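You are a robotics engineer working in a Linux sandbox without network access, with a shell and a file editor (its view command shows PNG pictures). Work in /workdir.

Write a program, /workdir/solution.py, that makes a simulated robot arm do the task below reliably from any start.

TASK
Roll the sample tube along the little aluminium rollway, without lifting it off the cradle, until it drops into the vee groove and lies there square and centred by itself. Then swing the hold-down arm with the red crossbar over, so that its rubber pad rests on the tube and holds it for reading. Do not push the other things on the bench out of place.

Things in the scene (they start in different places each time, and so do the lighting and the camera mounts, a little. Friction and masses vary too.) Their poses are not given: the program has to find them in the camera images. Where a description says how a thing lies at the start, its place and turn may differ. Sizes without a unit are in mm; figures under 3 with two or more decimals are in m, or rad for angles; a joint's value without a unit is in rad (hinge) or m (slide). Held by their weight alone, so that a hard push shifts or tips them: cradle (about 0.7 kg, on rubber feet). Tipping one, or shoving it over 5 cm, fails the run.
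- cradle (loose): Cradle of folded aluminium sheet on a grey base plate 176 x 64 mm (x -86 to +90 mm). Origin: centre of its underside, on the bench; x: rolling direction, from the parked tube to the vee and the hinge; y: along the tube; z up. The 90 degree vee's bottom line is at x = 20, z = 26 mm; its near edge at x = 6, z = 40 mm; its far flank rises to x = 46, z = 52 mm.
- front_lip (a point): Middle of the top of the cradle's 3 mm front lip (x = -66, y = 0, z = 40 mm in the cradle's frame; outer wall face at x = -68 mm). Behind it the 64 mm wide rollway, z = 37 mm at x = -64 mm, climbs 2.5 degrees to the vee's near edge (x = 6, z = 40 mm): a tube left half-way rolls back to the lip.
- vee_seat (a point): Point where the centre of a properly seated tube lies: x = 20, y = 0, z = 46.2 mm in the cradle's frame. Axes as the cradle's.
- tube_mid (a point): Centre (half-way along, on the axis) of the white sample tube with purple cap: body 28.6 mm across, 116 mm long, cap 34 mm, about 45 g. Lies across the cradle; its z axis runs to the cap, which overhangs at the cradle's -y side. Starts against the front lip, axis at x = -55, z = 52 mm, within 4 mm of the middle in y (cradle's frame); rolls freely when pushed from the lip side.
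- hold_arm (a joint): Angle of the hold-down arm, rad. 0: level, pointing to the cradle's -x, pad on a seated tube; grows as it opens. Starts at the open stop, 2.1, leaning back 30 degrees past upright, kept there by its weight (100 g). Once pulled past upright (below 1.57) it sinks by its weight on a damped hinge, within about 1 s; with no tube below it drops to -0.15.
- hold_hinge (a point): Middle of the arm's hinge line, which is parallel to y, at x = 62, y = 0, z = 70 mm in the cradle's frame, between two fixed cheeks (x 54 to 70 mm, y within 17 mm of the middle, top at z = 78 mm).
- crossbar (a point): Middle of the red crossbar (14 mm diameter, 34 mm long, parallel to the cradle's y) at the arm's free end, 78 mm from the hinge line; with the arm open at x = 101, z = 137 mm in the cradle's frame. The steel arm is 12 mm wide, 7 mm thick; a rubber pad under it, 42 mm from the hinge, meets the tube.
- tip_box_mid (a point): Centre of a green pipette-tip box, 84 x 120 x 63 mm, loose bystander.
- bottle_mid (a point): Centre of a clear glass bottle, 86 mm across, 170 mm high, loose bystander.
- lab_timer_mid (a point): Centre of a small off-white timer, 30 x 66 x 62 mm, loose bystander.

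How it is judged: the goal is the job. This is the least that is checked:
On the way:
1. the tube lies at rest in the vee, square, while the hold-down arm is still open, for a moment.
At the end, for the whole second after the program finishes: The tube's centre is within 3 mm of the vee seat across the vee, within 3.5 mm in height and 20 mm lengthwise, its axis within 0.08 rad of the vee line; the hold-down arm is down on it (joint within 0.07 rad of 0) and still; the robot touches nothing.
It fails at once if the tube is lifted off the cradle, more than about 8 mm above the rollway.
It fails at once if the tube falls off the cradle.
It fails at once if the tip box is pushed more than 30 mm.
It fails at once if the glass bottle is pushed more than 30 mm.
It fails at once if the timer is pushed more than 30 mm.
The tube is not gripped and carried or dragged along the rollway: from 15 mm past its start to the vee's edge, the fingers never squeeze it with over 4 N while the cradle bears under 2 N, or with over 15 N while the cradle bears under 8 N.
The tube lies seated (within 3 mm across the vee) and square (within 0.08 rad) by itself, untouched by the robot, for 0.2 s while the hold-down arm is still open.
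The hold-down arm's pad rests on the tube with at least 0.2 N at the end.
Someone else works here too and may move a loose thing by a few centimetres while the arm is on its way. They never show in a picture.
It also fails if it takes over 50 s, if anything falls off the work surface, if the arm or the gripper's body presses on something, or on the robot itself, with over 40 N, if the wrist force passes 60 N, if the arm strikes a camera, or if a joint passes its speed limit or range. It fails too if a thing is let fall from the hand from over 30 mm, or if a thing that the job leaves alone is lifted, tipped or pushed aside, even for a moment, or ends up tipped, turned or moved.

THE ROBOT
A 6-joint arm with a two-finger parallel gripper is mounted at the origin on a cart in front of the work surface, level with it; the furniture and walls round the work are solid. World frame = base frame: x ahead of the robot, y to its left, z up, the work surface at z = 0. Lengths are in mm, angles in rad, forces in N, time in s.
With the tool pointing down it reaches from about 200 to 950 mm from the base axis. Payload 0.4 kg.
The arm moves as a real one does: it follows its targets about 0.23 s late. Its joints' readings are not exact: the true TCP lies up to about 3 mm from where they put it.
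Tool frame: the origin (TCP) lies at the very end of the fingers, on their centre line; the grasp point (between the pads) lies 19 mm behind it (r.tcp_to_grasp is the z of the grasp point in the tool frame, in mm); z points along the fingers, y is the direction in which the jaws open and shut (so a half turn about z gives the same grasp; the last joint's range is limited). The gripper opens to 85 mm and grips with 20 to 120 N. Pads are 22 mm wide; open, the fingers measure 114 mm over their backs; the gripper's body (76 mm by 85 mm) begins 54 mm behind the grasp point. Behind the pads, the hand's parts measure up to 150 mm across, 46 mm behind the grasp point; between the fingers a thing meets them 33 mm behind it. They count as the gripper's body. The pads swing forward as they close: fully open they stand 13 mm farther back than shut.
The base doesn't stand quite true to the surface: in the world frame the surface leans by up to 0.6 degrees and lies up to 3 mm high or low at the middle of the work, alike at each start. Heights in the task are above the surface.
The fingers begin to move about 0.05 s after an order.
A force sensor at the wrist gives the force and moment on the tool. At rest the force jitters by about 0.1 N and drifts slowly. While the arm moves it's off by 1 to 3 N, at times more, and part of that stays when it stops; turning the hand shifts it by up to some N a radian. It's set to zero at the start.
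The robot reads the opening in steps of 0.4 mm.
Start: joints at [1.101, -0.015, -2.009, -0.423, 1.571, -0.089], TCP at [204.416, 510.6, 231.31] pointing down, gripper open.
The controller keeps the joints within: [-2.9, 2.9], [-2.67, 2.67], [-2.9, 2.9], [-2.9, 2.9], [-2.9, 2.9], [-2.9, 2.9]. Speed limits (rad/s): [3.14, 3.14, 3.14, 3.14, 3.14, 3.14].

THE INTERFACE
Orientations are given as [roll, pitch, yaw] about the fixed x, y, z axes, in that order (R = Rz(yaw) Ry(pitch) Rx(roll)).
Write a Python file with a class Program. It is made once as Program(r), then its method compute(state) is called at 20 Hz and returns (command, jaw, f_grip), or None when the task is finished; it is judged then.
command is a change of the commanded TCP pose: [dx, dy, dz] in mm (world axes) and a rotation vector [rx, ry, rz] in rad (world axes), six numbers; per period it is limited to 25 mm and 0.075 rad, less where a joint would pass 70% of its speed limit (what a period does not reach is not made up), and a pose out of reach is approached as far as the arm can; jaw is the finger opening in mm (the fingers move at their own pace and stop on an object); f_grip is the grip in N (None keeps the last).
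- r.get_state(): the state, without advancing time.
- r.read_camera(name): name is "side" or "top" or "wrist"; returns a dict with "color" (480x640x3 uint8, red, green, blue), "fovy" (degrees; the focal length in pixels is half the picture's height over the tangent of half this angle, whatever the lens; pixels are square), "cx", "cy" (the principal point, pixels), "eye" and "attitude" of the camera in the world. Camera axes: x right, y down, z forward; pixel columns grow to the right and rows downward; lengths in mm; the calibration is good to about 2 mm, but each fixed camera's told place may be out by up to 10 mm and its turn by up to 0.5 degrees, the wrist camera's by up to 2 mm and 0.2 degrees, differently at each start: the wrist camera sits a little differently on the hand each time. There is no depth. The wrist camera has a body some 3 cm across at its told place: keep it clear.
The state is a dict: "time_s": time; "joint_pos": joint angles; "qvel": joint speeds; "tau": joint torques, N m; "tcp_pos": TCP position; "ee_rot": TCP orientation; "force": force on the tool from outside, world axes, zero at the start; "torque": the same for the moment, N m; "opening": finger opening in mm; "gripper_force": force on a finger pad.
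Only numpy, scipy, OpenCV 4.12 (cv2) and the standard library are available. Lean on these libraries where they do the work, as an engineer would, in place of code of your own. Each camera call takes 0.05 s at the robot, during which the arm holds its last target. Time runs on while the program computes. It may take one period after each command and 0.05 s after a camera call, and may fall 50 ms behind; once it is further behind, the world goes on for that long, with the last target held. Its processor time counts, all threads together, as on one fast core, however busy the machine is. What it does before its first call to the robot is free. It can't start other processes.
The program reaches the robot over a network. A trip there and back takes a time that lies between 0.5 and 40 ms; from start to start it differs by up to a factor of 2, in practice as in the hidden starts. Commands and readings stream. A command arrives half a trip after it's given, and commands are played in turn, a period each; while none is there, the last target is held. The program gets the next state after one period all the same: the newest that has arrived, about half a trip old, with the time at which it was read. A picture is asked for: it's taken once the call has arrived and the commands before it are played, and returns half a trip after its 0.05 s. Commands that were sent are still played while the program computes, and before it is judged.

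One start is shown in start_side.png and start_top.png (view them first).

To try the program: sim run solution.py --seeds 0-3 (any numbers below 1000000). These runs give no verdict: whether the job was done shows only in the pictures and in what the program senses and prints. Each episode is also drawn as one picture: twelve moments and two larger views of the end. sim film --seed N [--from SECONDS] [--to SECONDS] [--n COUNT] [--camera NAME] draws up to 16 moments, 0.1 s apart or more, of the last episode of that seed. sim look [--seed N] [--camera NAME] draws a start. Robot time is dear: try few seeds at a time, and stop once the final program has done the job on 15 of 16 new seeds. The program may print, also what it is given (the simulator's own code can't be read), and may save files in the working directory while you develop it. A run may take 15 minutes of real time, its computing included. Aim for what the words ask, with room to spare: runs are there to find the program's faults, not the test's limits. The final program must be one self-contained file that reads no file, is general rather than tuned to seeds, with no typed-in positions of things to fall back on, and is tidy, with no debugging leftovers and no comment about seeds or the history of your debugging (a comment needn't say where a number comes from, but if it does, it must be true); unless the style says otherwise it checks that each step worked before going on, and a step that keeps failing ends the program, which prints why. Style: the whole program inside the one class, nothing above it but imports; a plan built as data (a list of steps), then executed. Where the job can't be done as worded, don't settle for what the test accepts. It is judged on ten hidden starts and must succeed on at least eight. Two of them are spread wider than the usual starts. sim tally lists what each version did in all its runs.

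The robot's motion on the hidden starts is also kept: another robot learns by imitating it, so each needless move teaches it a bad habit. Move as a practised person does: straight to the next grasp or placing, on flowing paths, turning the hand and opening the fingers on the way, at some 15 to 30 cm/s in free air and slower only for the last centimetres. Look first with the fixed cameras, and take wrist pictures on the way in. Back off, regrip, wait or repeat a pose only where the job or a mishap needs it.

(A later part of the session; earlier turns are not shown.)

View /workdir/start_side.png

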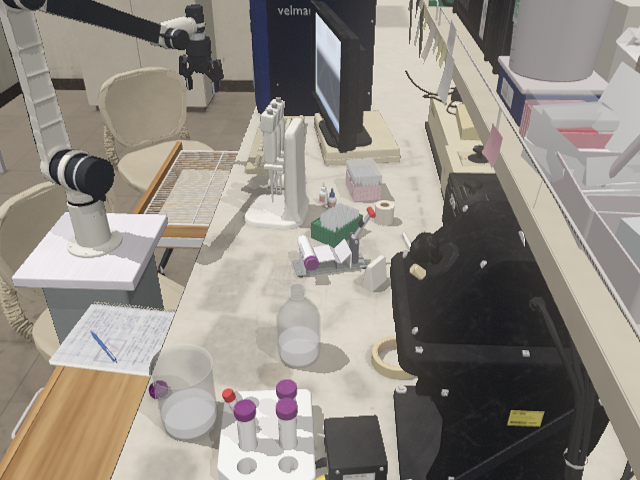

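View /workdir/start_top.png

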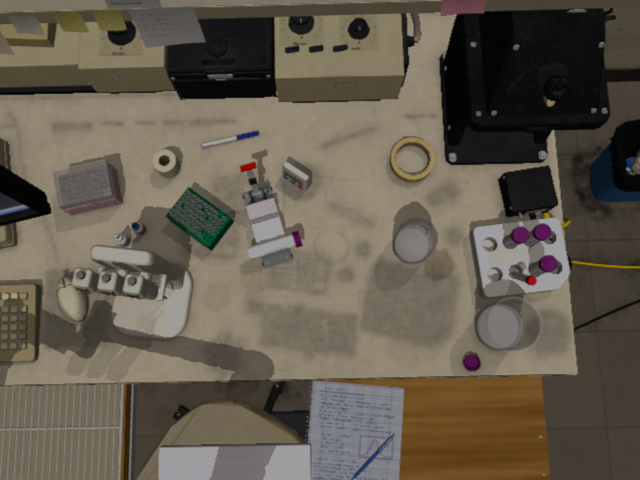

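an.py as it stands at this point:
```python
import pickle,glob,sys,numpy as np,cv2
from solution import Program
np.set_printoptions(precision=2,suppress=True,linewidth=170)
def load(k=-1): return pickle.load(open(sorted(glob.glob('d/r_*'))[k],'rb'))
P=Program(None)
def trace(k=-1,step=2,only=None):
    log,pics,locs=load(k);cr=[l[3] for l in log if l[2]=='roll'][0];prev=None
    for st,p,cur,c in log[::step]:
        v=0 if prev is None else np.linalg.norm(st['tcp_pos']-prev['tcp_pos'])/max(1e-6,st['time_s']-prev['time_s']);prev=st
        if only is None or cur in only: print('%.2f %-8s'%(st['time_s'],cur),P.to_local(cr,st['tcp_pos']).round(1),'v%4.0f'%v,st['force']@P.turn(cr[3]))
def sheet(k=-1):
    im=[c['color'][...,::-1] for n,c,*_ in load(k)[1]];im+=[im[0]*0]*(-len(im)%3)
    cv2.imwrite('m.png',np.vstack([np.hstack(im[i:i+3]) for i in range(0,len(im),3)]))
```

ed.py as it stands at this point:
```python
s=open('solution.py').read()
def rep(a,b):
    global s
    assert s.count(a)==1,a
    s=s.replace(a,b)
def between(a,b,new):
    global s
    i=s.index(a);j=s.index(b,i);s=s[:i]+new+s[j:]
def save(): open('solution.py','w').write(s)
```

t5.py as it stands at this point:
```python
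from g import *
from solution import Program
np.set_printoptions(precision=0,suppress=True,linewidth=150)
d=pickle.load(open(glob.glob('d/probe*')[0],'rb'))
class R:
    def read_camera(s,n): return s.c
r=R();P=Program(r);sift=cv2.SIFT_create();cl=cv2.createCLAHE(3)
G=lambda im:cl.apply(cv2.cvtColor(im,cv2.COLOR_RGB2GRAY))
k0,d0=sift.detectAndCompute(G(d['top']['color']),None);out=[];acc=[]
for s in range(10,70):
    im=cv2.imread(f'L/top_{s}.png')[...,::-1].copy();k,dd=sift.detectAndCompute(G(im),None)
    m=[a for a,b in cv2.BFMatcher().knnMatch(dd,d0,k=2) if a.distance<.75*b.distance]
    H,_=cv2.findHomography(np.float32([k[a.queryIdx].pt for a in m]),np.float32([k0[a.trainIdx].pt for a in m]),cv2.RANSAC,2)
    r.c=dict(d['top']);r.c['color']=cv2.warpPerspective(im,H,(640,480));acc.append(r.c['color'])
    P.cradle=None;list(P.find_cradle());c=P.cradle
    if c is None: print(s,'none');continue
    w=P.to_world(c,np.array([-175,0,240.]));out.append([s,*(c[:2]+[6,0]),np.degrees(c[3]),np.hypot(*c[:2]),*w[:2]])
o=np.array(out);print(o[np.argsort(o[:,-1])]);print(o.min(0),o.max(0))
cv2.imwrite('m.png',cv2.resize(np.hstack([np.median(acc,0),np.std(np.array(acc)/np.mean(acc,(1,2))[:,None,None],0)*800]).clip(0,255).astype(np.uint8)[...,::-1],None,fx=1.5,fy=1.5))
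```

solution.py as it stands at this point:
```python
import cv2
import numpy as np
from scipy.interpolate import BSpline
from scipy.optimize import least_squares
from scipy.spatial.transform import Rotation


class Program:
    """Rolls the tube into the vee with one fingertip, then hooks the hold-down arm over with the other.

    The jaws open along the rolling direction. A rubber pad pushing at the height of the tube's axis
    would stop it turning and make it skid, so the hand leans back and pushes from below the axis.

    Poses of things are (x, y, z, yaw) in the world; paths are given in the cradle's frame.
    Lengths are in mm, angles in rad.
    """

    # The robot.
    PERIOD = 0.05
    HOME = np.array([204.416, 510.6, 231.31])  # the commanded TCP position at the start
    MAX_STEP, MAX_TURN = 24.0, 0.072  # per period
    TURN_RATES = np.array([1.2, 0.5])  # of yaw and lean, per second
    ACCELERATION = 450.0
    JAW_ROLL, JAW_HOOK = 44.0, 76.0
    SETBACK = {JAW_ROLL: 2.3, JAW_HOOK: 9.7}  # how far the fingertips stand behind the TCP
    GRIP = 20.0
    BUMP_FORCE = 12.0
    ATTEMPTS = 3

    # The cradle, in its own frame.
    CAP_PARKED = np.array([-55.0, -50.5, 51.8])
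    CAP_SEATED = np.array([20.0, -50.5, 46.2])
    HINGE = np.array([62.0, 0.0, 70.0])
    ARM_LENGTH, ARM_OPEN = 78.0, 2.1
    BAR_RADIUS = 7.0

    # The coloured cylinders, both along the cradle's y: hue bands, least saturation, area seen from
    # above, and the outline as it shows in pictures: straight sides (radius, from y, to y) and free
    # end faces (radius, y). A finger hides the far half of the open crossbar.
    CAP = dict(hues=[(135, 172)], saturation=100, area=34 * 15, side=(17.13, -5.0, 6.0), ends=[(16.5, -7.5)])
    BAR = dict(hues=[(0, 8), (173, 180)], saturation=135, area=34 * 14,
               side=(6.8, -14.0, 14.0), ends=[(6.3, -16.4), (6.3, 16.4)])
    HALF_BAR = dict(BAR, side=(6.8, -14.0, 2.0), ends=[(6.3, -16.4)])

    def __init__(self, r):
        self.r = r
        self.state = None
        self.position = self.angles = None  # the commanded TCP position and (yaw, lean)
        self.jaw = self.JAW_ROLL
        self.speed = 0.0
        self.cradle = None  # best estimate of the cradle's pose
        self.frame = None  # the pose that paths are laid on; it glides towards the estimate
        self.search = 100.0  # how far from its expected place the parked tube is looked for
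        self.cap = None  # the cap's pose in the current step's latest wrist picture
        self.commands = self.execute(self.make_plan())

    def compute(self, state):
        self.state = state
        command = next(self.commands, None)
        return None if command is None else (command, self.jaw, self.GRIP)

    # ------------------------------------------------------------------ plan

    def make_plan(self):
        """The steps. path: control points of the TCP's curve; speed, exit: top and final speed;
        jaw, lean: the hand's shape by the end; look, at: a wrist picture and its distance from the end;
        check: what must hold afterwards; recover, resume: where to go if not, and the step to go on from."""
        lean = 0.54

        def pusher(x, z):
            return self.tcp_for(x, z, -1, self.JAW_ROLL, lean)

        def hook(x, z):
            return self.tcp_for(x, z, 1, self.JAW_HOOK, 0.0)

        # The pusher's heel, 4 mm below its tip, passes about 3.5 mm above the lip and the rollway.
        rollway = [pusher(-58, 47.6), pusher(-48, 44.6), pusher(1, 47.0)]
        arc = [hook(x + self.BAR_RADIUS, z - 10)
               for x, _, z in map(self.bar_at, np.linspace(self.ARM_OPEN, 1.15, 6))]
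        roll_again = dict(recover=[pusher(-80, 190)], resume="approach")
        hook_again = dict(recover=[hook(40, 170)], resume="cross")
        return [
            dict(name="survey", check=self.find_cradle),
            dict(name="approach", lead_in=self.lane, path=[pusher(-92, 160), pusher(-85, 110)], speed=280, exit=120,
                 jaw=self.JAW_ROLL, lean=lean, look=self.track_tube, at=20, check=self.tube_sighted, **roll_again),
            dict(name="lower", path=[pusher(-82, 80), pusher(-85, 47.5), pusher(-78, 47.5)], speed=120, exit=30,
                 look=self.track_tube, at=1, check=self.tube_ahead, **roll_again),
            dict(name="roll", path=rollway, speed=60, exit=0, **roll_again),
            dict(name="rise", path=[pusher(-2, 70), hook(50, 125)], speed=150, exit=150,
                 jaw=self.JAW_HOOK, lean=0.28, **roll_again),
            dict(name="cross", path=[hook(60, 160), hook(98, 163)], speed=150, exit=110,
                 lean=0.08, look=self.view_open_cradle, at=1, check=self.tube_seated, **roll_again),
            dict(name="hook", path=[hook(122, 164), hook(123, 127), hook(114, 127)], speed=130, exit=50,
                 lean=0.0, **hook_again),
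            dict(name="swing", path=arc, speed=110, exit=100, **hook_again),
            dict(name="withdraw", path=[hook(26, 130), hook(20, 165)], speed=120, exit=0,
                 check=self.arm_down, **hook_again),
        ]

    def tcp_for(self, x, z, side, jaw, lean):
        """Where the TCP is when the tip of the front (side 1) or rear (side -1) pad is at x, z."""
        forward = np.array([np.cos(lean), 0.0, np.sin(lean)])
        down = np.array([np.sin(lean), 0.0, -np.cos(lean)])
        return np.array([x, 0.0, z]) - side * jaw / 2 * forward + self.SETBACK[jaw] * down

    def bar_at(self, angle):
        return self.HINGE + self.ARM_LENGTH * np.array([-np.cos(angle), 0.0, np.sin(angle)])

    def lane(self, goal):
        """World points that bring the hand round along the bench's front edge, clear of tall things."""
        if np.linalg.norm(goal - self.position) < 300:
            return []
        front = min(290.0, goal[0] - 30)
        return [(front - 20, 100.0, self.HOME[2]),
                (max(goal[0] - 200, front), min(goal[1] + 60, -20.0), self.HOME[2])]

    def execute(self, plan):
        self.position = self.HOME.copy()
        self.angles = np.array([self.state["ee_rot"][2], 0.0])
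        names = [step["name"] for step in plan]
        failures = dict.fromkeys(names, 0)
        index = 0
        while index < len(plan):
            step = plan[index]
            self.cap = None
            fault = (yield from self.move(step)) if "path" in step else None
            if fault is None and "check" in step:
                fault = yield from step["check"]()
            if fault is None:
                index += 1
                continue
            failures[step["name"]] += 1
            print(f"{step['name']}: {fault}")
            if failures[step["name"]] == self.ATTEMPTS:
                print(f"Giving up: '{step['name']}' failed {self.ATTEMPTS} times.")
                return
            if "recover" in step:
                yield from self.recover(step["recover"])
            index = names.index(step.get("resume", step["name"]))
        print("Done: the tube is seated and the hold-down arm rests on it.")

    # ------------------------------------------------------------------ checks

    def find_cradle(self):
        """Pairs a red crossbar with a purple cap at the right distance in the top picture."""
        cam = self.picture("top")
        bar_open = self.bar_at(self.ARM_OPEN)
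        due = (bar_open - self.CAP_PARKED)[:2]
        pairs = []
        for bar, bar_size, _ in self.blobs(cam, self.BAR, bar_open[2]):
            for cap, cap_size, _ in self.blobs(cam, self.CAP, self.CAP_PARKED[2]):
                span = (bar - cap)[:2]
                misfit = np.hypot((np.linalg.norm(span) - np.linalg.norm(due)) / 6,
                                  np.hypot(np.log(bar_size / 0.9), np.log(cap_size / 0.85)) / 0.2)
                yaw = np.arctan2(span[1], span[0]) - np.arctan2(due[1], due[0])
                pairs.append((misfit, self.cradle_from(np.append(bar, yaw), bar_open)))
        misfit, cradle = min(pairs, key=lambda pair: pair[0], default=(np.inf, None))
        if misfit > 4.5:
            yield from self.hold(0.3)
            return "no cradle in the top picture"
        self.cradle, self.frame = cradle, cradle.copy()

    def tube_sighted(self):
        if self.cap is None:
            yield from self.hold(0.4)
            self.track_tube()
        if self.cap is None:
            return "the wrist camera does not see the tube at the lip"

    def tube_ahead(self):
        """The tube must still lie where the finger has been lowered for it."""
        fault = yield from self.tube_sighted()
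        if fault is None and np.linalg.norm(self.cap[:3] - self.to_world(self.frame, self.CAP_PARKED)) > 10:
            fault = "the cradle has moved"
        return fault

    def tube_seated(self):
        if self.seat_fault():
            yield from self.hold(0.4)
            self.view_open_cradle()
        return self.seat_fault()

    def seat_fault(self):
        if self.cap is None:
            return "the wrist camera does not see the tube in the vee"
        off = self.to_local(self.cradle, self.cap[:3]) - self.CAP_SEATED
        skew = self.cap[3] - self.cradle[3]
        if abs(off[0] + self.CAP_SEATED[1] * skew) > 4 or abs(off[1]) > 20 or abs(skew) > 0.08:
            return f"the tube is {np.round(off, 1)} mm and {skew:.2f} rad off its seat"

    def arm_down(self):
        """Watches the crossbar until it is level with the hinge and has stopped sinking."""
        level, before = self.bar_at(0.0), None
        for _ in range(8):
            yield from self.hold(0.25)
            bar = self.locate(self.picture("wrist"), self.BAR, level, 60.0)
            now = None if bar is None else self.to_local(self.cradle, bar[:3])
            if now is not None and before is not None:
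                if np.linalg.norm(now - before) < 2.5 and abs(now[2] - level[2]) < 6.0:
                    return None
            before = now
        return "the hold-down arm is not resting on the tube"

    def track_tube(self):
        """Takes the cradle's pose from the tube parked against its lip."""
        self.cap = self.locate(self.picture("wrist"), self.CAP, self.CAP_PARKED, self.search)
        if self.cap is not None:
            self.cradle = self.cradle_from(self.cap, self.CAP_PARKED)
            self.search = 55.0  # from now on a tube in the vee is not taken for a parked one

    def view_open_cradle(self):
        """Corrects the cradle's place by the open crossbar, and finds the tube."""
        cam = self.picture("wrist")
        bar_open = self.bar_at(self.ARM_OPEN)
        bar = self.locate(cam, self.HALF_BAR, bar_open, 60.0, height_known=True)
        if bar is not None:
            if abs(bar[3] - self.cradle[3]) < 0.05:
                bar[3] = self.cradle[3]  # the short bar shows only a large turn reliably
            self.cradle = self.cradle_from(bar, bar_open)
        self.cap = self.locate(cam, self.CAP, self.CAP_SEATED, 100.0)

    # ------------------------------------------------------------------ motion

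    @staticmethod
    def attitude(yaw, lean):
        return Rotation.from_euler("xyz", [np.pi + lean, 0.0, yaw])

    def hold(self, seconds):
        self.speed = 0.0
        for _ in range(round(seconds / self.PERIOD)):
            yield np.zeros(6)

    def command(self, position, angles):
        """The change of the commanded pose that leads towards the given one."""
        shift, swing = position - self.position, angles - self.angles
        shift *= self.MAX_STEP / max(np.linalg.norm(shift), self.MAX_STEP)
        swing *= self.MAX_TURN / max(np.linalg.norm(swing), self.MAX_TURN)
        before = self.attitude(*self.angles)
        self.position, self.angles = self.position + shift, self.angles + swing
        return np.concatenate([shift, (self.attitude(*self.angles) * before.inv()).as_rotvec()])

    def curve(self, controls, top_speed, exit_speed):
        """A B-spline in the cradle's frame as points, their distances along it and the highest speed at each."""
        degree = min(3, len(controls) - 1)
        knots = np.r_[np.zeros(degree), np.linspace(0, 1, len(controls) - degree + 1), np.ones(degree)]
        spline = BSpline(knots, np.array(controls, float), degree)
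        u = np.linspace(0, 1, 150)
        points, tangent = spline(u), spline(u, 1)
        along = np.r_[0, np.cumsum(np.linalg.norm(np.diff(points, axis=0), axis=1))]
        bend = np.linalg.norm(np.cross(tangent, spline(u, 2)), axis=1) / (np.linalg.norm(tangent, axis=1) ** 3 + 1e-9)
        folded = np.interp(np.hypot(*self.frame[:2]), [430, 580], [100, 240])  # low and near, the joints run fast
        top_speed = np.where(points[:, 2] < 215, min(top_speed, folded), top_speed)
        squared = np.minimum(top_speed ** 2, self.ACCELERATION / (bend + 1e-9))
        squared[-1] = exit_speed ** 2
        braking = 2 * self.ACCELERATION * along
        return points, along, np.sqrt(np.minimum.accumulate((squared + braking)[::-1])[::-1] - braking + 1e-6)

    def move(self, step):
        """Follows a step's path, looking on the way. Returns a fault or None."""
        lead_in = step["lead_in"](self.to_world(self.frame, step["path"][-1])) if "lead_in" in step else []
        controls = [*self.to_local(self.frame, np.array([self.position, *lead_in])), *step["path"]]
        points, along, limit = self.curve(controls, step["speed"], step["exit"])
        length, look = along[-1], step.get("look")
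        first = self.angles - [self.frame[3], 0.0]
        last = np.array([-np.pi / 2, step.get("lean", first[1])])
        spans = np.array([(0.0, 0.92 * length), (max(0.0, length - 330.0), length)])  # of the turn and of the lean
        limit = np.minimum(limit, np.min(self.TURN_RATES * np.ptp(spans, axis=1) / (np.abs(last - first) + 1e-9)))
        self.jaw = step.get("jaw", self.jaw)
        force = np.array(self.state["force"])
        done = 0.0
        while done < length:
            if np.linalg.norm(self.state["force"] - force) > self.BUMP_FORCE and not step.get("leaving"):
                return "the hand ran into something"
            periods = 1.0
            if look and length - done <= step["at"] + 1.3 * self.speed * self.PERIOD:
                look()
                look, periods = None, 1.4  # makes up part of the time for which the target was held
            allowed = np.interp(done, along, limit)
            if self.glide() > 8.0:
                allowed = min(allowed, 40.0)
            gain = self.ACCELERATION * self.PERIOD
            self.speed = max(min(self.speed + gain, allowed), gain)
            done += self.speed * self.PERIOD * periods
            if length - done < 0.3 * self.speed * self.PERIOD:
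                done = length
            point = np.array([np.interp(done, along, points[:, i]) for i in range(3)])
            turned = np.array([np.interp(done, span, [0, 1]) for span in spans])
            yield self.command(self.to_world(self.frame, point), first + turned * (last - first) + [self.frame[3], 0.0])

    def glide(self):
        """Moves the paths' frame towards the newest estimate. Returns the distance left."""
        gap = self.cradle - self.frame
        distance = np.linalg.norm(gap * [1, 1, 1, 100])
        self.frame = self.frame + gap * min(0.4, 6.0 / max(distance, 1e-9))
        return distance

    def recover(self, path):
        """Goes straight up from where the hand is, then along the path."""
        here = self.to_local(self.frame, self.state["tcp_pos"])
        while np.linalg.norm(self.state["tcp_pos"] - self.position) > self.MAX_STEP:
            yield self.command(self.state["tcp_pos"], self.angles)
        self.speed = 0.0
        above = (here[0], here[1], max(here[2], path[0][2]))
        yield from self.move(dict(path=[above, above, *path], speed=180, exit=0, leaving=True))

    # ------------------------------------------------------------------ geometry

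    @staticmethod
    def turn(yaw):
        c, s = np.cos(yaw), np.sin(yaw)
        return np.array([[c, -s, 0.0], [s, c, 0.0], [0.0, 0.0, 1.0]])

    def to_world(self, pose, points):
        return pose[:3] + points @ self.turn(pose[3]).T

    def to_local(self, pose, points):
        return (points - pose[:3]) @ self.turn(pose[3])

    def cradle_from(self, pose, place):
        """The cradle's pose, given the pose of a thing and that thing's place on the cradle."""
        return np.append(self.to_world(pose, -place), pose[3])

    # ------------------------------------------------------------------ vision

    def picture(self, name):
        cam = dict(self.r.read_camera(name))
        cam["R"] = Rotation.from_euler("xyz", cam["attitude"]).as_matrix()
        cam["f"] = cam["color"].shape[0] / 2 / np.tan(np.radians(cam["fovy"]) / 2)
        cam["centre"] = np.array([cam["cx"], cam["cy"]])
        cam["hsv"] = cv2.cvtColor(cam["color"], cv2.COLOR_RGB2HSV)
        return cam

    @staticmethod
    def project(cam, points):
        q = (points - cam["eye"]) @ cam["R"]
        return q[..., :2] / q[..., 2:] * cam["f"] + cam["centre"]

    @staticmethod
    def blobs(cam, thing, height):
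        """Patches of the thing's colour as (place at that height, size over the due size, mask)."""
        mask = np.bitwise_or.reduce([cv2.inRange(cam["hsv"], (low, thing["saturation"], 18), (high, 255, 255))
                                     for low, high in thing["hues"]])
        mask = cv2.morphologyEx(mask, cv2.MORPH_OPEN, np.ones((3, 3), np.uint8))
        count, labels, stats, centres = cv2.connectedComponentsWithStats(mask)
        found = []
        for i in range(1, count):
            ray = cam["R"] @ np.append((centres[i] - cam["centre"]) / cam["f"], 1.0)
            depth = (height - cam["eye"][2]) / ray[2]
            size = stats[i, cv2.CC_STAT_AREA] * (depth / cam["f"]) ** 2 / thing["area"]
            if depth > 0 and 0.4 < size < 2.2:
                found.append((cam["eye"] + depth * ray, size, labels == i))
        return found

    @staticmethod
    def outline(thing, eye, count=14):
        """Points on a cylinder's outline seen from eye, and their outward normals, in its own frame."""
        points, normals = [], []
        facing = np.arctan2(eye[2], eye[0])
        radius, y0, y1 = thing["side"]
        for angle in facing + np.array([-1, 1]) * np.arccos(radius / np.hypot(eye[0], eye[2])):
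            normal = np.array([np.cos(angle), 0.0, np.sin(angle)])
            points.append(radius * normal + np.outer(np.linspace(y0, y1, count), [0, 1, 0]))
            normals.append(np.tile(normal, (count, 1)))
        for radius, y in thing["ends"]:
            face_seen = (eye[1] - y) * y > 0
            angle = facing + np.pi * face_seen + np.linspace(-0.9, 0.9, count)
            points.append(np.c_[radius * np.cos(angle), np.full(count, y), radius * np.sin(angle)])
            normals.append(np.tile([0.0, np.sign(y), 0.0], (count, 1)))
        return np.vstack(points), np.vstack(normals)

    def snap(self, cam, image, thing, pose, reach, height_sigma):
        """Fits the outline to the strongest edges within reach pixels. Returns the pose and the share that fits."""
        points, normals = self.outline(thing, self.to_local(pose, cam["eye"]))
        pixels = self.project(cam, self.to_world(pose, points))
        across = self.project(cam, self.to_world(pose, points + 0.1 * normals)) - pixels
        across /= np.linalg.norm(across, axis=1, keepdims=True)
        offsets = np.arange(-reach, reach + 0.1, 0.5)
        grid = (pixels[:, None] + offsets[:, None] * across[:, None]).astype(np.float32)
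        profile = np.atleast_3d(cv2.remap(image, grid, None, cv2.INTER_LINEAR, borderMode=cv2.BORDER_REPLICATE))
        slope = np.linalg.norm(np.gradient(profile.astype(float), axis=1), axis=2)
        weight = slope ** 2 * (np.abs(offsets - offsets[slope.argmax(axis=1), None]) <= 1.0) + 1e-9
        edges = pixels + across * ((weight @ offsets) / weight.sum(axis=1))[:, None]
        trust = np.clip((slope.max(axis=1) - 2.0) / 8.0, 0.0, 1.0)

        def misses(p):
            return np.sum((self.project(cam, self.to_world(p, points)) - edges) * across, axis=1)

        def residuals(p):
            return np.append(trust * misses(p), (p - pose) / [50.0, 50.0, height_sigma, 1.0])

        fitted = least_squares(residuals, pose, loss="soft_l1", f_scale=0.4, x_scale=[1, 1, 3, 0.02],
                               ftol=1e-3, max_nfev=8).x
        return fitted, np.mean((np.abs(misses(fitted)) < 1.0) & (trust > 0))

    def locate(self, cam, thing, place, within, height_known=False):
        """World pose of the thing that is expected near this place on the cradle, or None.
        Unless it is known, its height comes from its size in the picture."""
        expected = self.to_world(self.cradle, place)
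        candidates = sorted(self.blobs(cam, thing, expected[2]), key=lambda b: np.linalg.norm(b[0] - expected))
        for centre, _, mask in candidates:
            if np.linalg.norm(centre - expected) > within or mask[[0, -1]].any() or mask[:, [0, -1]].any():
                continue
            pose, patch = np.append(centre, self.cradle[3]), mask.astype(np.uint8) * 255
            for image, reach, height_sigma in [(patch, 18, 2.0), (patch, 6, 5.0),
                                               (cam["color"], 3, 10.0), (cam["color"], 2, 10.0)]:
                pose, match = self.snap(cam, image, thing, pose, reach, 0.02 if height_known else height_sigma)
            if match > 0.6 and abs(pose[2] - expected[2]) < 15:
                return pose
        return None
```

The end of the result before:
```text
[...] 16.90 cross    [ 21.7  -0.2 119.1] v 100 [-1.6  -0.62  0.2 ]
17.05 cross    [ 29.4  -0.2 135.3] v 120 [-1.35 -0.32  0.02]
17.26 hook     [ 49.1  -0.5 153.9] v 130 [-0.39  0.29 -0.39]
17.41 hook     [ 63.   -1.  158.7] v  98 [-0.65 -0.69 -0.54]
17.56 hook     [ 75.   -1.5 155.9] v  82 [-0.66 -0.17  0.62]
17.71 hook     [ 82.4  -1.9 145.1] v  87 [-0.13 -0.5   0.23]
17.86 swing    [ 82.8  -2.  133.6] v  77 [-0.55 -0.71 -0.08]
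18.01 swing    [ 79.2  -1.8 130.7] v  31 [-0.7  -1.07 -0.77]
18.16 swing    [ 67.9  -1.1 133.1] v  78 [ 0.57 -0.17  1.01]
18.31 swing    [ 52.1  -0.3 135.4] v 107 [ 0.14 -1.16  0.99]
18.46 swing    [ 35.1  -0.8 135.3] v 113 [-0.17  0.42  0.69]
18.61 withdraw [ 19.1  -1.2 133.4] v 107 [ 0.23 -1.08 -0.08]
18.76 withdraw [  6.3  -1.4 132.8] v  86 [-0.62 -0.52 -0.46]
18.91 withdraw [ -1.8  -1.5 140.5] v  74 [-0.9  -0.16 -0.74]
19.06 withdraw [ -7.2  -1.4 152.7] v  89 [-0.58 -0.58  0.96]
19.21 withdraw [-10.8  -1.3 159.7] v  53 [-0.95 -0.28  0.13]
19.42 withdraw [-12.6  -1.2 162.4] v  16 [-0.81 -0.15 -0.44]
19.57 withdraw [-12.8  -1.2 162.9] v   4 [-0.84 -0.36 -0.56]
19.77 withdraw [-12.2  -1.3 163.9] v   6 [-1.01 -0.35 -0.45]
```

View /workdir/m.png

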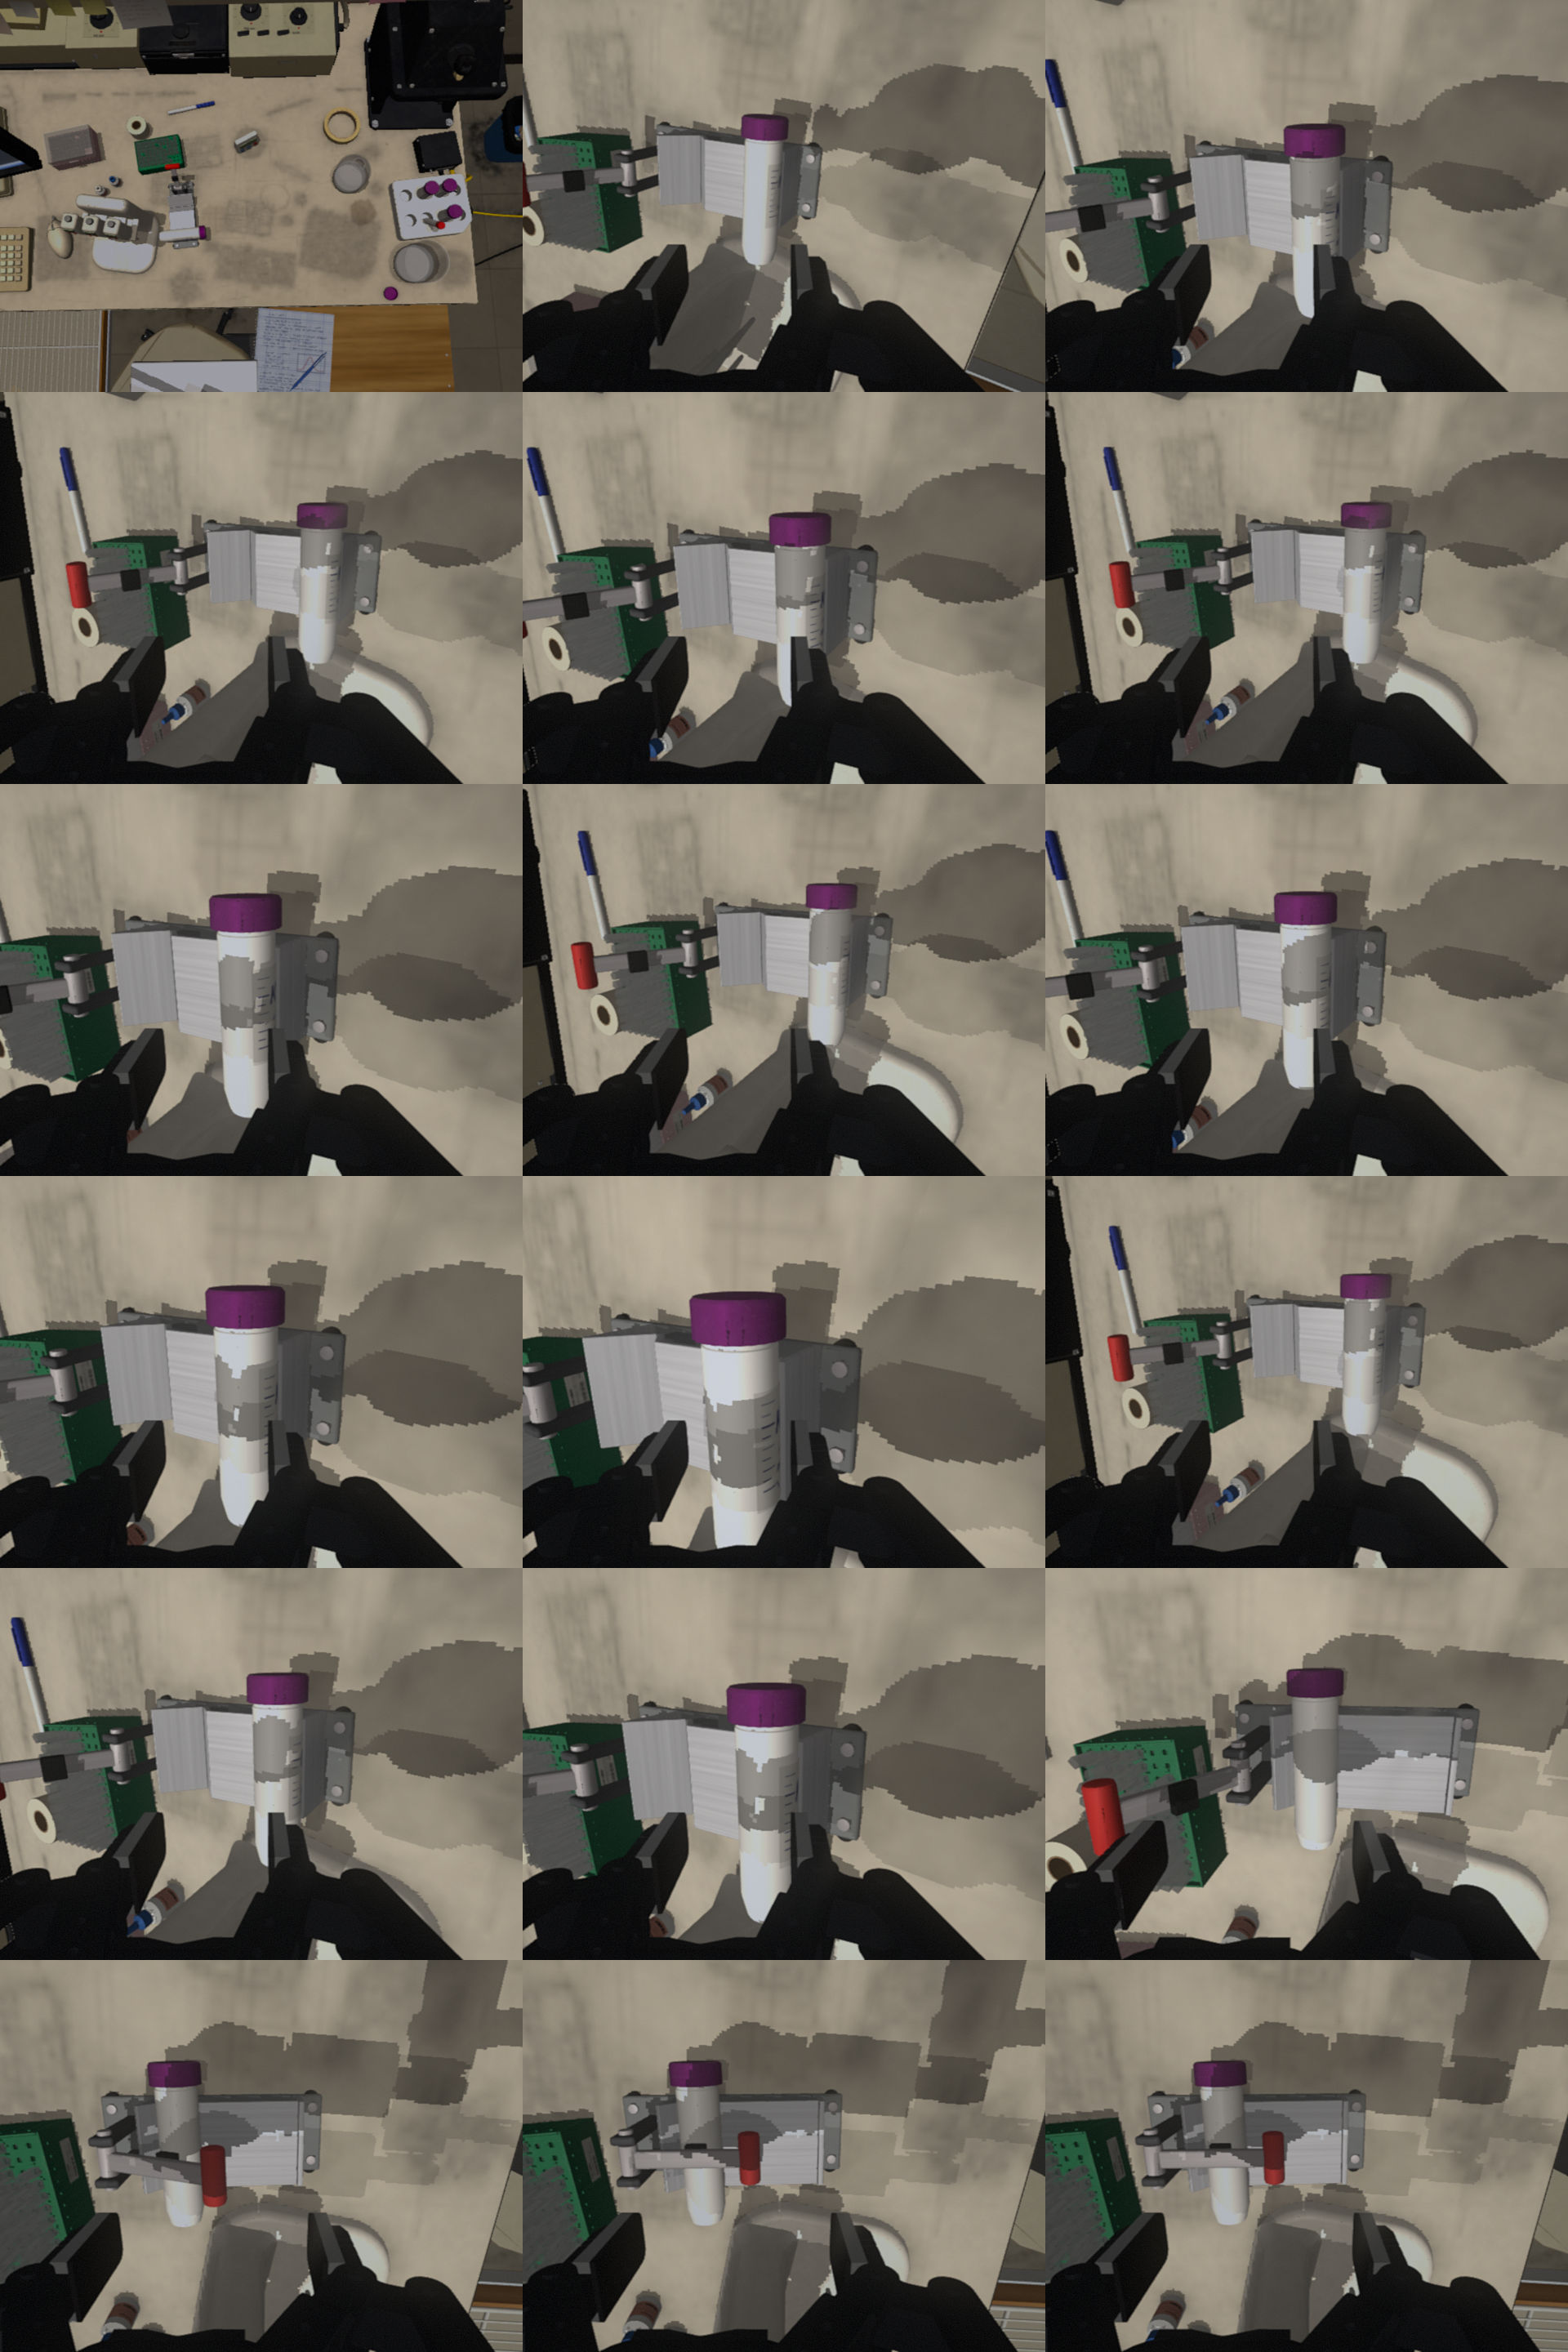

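```bash
cd /workdir; cat > t7.py <<'E'
from an import *
log,pics,locs=load(-2);rows=[]
for i in(1,2,6,9,10,14):
    im=pics[i][1]['color'];f=im.astype(np.float32);hsv=cv2.cvtColor(im,cv2.COLOR_RGB2HSV)
    m=cv2.inRange(hsv,(135,100,18),(172,255,255));ys,xs=np.nonzero(m);x,y=int(np.median(xs)),int(np.median(ys))
    s=np.s_[y-40:y+40,x-70:x+70]
    ch=np.minimum(f[...,0],f[...,2])-f[...,1]
    G=lambda a:cv2.cvtColor(np.clip(a,0,255).astype(np.uint8),cv2.COLOR_GRAY2BGR)
    rows.append(np.hstack([cv2.convertScaleAbs(im[s][...,::-1],alpha=1.5),G(m[s]),G(ch[s]*8+80),G(f[s][...,1]*2)]))
    if i==2: print(im[y,x-46:x-24],im[y,x+24:x+46])
cv2.imwrite('m.png',cv2.resize(np.vstack(rows),None,fx=3,fy=3,interpolation=cv2.INTER_NEAREST))
E
python3 t7.py
```

View /workdir/m.png

```text
[[124 115 102]
 [128 119 106]
 [145 136 120]
 [162 153 135]
 [167 156 138]
 [165 155 137]
 [165 154 137]
 [168 157 139]
 [173 164 145]
 [173 162 143]
 [155 141 130]
 [113  89  96]
 [ 84  46  76]
 [ 82  36  76]
 [ 89  40  81]
 [ 91  40  83]
 [ 91  39  83]
 [ 94  42  85]
 [ 95  41  85]
 [ 98  43  89]
 [ 99  44  91]
 [101  45  92]] [[68 32 61]
 [70 35 62]
 [68 35 61]
 [64 32 57]
 [61 30 55]
 [61 32 56]
 [59 30 52]
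 [56 30 51]
 [56 32 51]
 [53 31 48]
 [53 31 48]
 [52 34 47]
 [49 34 45]
 [46 28 41]
 [49 35 44]
 [53 39 46]
 [69 62 59]
 [82 75 68]
 [86 80 72]
 [87 82 74]
 [86 81 73]
 [85 80 71]]
```

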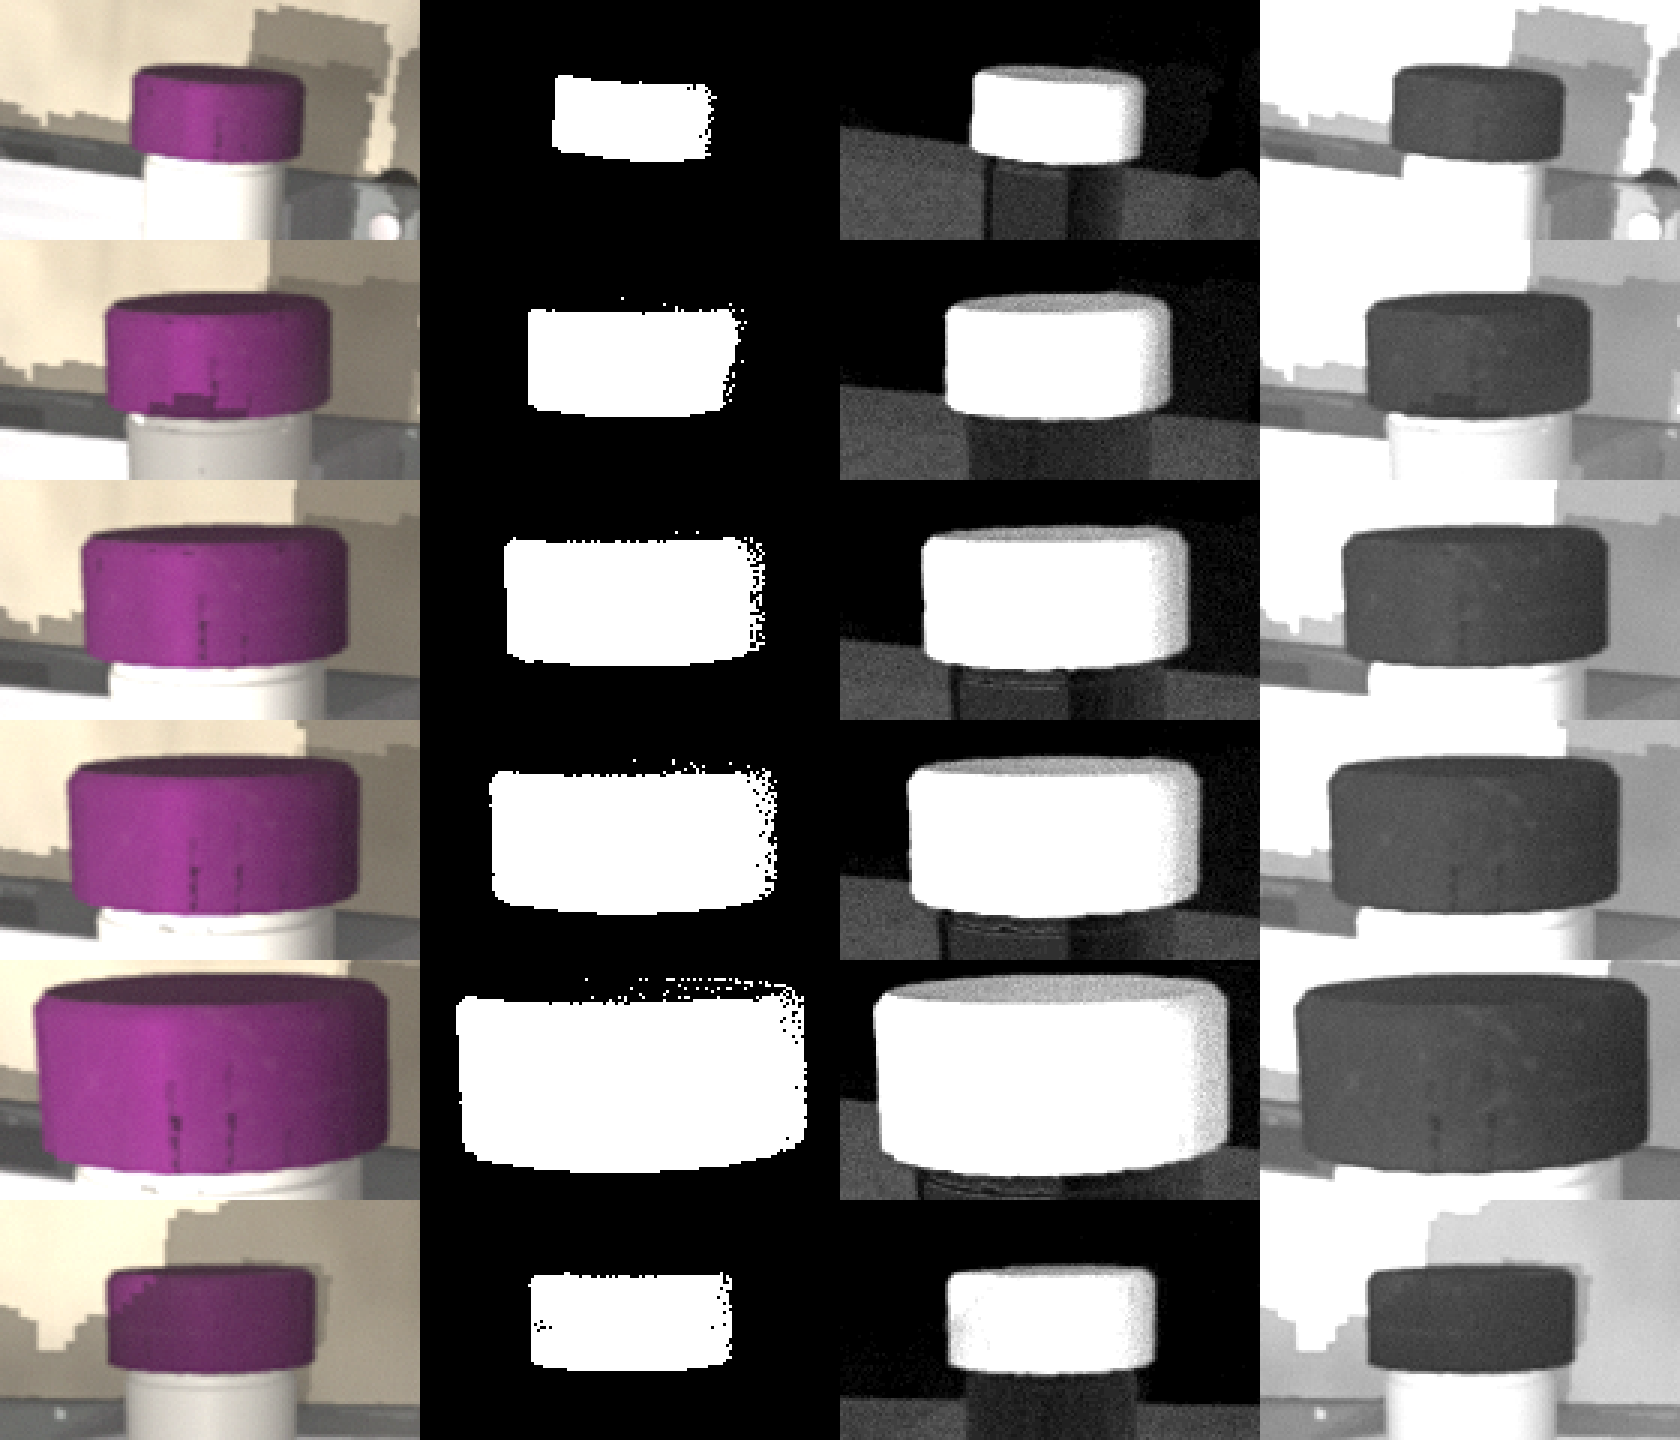

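```bash
cd /workdir; python3 - <<'E'
from ed import *
rep("saturation=100","saturation=70");rep("saturation=135","saturation=115")
rep("BUMP_FORCE = 12.0","BUMP_FORCE = 10.0")
rep('''        return cam

''','''        # Red and purple both lack green. Unlike saturation, this holds up in shade and haze.
        smooth = cv2.blur(cam["color"].astype(np.float32), (3, 3))
        lack = cv2.transform(smooth, np.float32([[1, -2, 1]])) / (cv2.transform(smooth, np.float32([[1, 1, 1]])) + 40)
        cam["tint"] = 1000 * np.clip(lack, 0.03, 0.13)
        return cam

''')
rep("(place at that height, size over the due size, mask)","(place at that height, size over the due size).\n        Patches cut by the picture's border are left out")
between("        count, labels, stats","    @staticmethod\n    def outline",'''        _, _, stats, centres = cv2.connectedComponentsWithStats(mask)
        found = []
        for (left, top, width, tall, area), centre in zip(stats[1:], centres[1:]):
            ray = cam["R"] @ np.append((centre - cam["centre"]) / cam["f"], 1.0)
            depth = (height - cam["eye"][2]) / ray[2]
            size = area * (depth / cam["f"]) ** 2 / thing["area"]
            whole = min(left, top, mask.shape[1] - left - width, mask.shape[0] - top - tall) > 0
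            if whole and depth > 0 and 0.4 < size < 2.2:
                found.append((cam["eye"] + depth * ray, size))
        return found

''')
rep("bar, bar_size, _ in","bar, bar_size in");rep("cap, cap_size, _ in","cap, cap_size in")
between("        candidates = sorted(","                pose, match =",'''        centres = [centre for centre, _ in self.blobs(cam, thing, expected[2])]
        for centre in sorted(centres, key=lambda c: np.linalg.norm(c - expected)):
            if np.linalg.norm(centre - expected) > within:
                break
            pose = np.append(centre, self.cradle[3])
            for image, reach, height_sigma in [("tint", 18, 2.0), ("tint", 7, 5.0), ("color", 3.5, 10.0), ("color", 2, 10.0)]:
''')
rep("self.snap(cam, image, thing","self.snap(cam, cam[image], thing")
rep("if match > 0.6 and abs(pose[2] - expected[2]) < 15:","if match > 0.75 and abs(pose[2] - expected[2]) < 12:")
between('''            dict(name="approach"''','''            dict(name="roll"''','''            dict(name="approach", lead_in=self.lane, path=[pusher(-94, 160), pusher(-88, 85)], speed=280, exit=110,
                 jaw=self.JAW_ROLL, lean=lean, look=self.track_tube, at=[60, 1], check=self.tube_sighted, **roll_again),
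            dict(name="lower", path=[pusher(-86, 53)], speed=110, exit=45, **roll_again),
            dict(name="land", path=[pusher(-85.5, 47.8), pusher(-77, 47.8)], speed=45, exit=35,
                 look=self.track_tube, at=[1], check=self.tube_ahead, **roll_again),
''')
rep("look=self.view_open_cradle, at=1,","look=self.view_open_cradle, at=[1],")
rep("look, at: a wrist picture and its distance from the end","look, at: wrist pictures and their distances from the end")
rep('''length, look = along[-1], step.get("look")''','''length, looks = along[-1], list(step.get("at", []))''')
between("            if look and","            done +=",'''            if looks and length - done <= looks[0] + 1.3 * self.speed * self.PERIOD:
                looks.pop(0)
                step["look"]()
                periods = 1.4  # makes up part of the time for which the target was held
            gain = self.ACCELERATION * self.PERIOD
            self.speed = max(min(self.speed + gain, np.interp(done, along, limit)), gain)
            if self.glide() > 10.0 and not looks:  # the cradle was moved: follow it before going any closer
                self.speed = 0.0
''')
save()
E
sed -n '/def move/,/def glide/p' solution.py
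cat > t8.py <<'E'
from an import *
import time
class R:
    def read_camera(s,n): return s.c
r=R();P=Program(r);rng=np.random.default_rng(0)
def degrade(im):
    f=im.astype(np.float32)*rng.uniform(.6,1.3)*rng.uniform(.91,1.09,3)
    h=rng.uniform(0,.15);f=f*(1-h)+h*f.mean((0,1))
    f=cv2.GaussianBlur(f,(0,0),rng.uniform(.3,1.));return np.clip(f+rng.normal(0,rng.uniform(0,3),f.shape),0,255).astype(np.uint8)
import sys
for k in map(int,sys.argv[1:]):
    log,pics,locs=load(k);print('run',k)
    for n,c,st,cur,cr in pics:
        if n!='wrist' or cur not in('approach','lower','land','cross','withdraw','rise'):continue
        P.cradle=cr.copy();P.cradle[2]=3
        jobs=[(P.CAP,P.CAP_PARKED,False)] if cur in('approach','lower','land') else [(P.CAP,P.CAP_SEATED,False),(P.HALF_BAR,P.bar_at(2.1),True)] if cur!='withdraw' else [(P.BAR,P.bar_at(0),False)]
        for th,pl,hk in jobs:
            r.c=c;t=time.process_time();a=P.locate(P.picture(n),th,pl,100,hk);t=time.process_time()-t
            if a is None: print(cur,'None');continue
            E=[]
            for j in range(12):
                r.c=dict(c,color=degrade(c['color']));P.cradle[3]=cr[3]+rng.uniform(-.25,.25);sh=P.cradle.copy()
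                P.cradle=P.cradle_from(np.r_[a[:2],pl[2]+3,P.cradle[3]],pl)
                b=P.locate(P.picture(n),th,pl,100,hk)
                if b is not None:E.append((b-a)*[1,1,1,57])
            P.cradle=cr.copy();P.cradle[2]=3
            print('%-9s'%cur,'cap' if th is P.CAP else 'bar',a*[1,1,1,57.3],'ok',len(E),np.abs(E).max(0) if E else '',round(t*1e3),'ms')
E
OMP_NUM_THREADS=1 python3 t8.py -1 -2 -3 -6; python3 t5.py | grep -c none
```

```text
    def move(self, step):
        """Follows a step's path, looking on the way. Returns a fault or None."""
        lead_in = step["lead_in"](self.to_world(self.frame, step["path"][-1])) if "lead_in" in step else []
        controls = [*self.to_local(self.frame, np.array([self.position, *lead_in])), *step["path"]]
        points, along, limit = self.curve(controls, step["speed"], step["exit"])
        length, looks = along[-1], list(step.get("at", []))
        first = self.angles - [self.frame[3], 0.0]
        last = np.array([-np.pi / 2, step.get("lean", first[1])])
        spans = np.array([(0.0, 0.92 * length), (max(0.0, length - 330.0), length)])  # of the turn and of the lean
        limit = np.minimum(limit, np.min(self.TURN_RATES * np.ptp(spans, axis=1) / (np.abs(last - first) + 1e-9)))
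        self.jaw = step.get("jaw", self.jaw)
        force = np.array(self.state["force"])
        done = 0.0
        while done < length:
            if np.linalg.norm(self.state["force"] - force) > self.BUMP_FORCE and not step.get("leaving"):
                return "the hand ran into something"
            periods = 1.0
            if looks and length - done <= looks[0] + 1.3 * self.speed * self.PERIOD:
                looks.pop(0)
                step["look"]()
                periods = 1.4  # makes up part of the time for which the target was held
            gain = self.ACCELERATION * self.PERIOD
            self.speed = max(min(self.speed + gain, np.interp(done, along, limit)), gain)
            if self.glide() > 10.0 and not looks:  # the cradle was moved: follow it before going any closer
                self.speed = 0.0
            done += self.speed * self.PERIOD * periods
            if length - done < 0.3 * self.speed * self.PERIOD:
                done = length
            point = np.array([np.interp(done, along, points[:, i]) for i in range(3)])
            turned = np.array([np.interp(done, span, [0, 1]) for span in spans])
            yield self.command(self.to_world(self.frame, point), first + turned * (last - first) + [self.frame[3], 0.0])

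    def glide(self):
run -1
approach  cap [548.94 -69.04  55.23 -16.09] ok 12 [0.46 0.06 0.81 0.26] 25 ms
lower     cap [547.61 -69.06  55.87 -16.16] ok 12 [0.15 0.03 0.19 0.18] 14 ms
cross     cap [621.37 -89.09  50.6  -16.09] ok 12 [0.08 0.03 0.62 0.23] 14 ms
cross     bar [714.13 -64.81 140.33 -16.03] ok 12 [0.06 0.03 0.01 0.38] 13 ms
withdraw None
withdraw  bar [600.53 -32.02  73.5  -16.44] ok 12 [0.03 0.04 0.17 0.2 ] 14 ms
withdraw  bar [600.49 -32.08  73.67 -16.08] ok 12 [0.04 0.07 0.26 0.15] 13 ms
run -2
approach  cap [473.76 -24.73  57.55   5.37] ok 12 [0.78 0.33 1.27 0.6 ] 18 ms
approach  cap [473.78 -24.75  56.71   5.78] ok 11 [0.25 2.34 0.31 0.54] 15 ms
approach  cap [474.17 -24.88  56.73   5.86] ok 6 [0.28 0.24 0.66 0.61] 18 ms
approach  cap [473.97 -24.67  56.34   5.54] ok 12 [0.22 0.12 0.36 0.59] 18 ms
approach  cap [473.97 -24.92  57.26   5.88] ok 4 [0.26 0.05 0.47 0.38] 18 ms
lower     cap [473.38 -24.69  57.03   5.59] ok 12 [0.14 0.05 0.18 0.16] 19 ms
approach  cap [487.14 -23.12  56.7    5.1 ] ok 9 [0.28 0.12 0.56 0.19] 18 ms
approach  cap [486.63 -23.09  57.05   5.21] ok 12 [0.23 0.07 0.44 0.14] 18 ms
lower     cap [486.7  -22.97  56.42   5.09] ok 12 [0.16 0.04 0.21 0.17] 18 ms
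lower     cap [486.99 -22.83  55.58   5.23] ok 12 [0.07 0.03 0.09 0.1 ] 20 ms
approach  cap [486.64 -23.25  58.09   5.15] ok 10 [0.23 0.12 0.56 0.23] 17 ms
approach  cap [486.79 -23.06  56.87   5.19] ok 12 [0.16 0.08 0.25 0.32] 17 ms
lower     cap [486.76 -22.95  56.32   5.05] ok 12 [0.14 0.03 0.16 0.13] 17 ms
cross     cap [563.08 -18.51  50.65   5.44] ok 12 [0.09 0.06 0.45 0.25] 16 ms
cross     bar [640.28  42.   140.33   5.35] ok 12 [0.1  0.07 0.09 0.37] 18 ms
withdraw None
withdraw  bar [522.61  30.92  74.21   4.91] ok 12 [0.05 0.09 0.39 0.17] 13 ms
withdraw  bar [522.63  30.95  74.07   5.05] ok 12 [0.03 0.11 0.57 0.06] 15 ms
run -3
approach  cap [ 372.3  -293.1    57.42    3.24] ok 12 [0.52 1.65 1.36 2.44] 18 ms
lower     cap [ 372.53 -293.09   54.99    4.8 ] ok 12 [0.13 0.14 0.27 0.81] 15 ms
rise      cap [ 448.31 -288.57   51.52    4.62] ok 12 [0.15 0.05 0.44 0.26] 13 ms
rise None
rise      cap [ 448.25 -288.79   50.97    4.75] ok 12 [0.07 0.06 0.68 0.29] 13 ms
rise      bar [ 526.37 -229.7   140.33    5.05] ok 12 [0.08 0.04 0.01 0.32] 15 ms
withdraw None
withdraw  bar [ 408.13 -239.9    73.88    4.61] ok 12 [0.02 0.1  0.2  0.14] 13 ms
withdraw  bar [ 408.2  -239.98   74.05    4.49] ok 12 [0.03 0.09 0.26 0.16] 13 ms
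run -6
approach None
approach  cap [ 528.81 -364.09   57.58   17.33] ok 12 [0.06 0.09 0.43 0.18] 17 ms
lower     cap [ 528.75 -364.26   56.47   17.16] ok 12 [0.02 0.06 0.27 0.21] 15 ms
rise      cap [ 601.74 -342.92   50.24   17.09] ok 12 [0.18 0.16 0.61 0.28] 14 ms
rise      bar [ 664.59 -271.21  140.33   17.38] ok 3 [0.03 0.02 0.   0.1 ] 14 ms
withdraw None
withdraw  bar [ 554.32 -306.07   78.48   17.43] ok 12 [0.39 0.08 0.81 0.09] 15 ms
withdraw  bar [ 554.   -306.13   77.66   17.47] ok 12 [0.25 0.04 0.41 0.14] 13 ms
0
```

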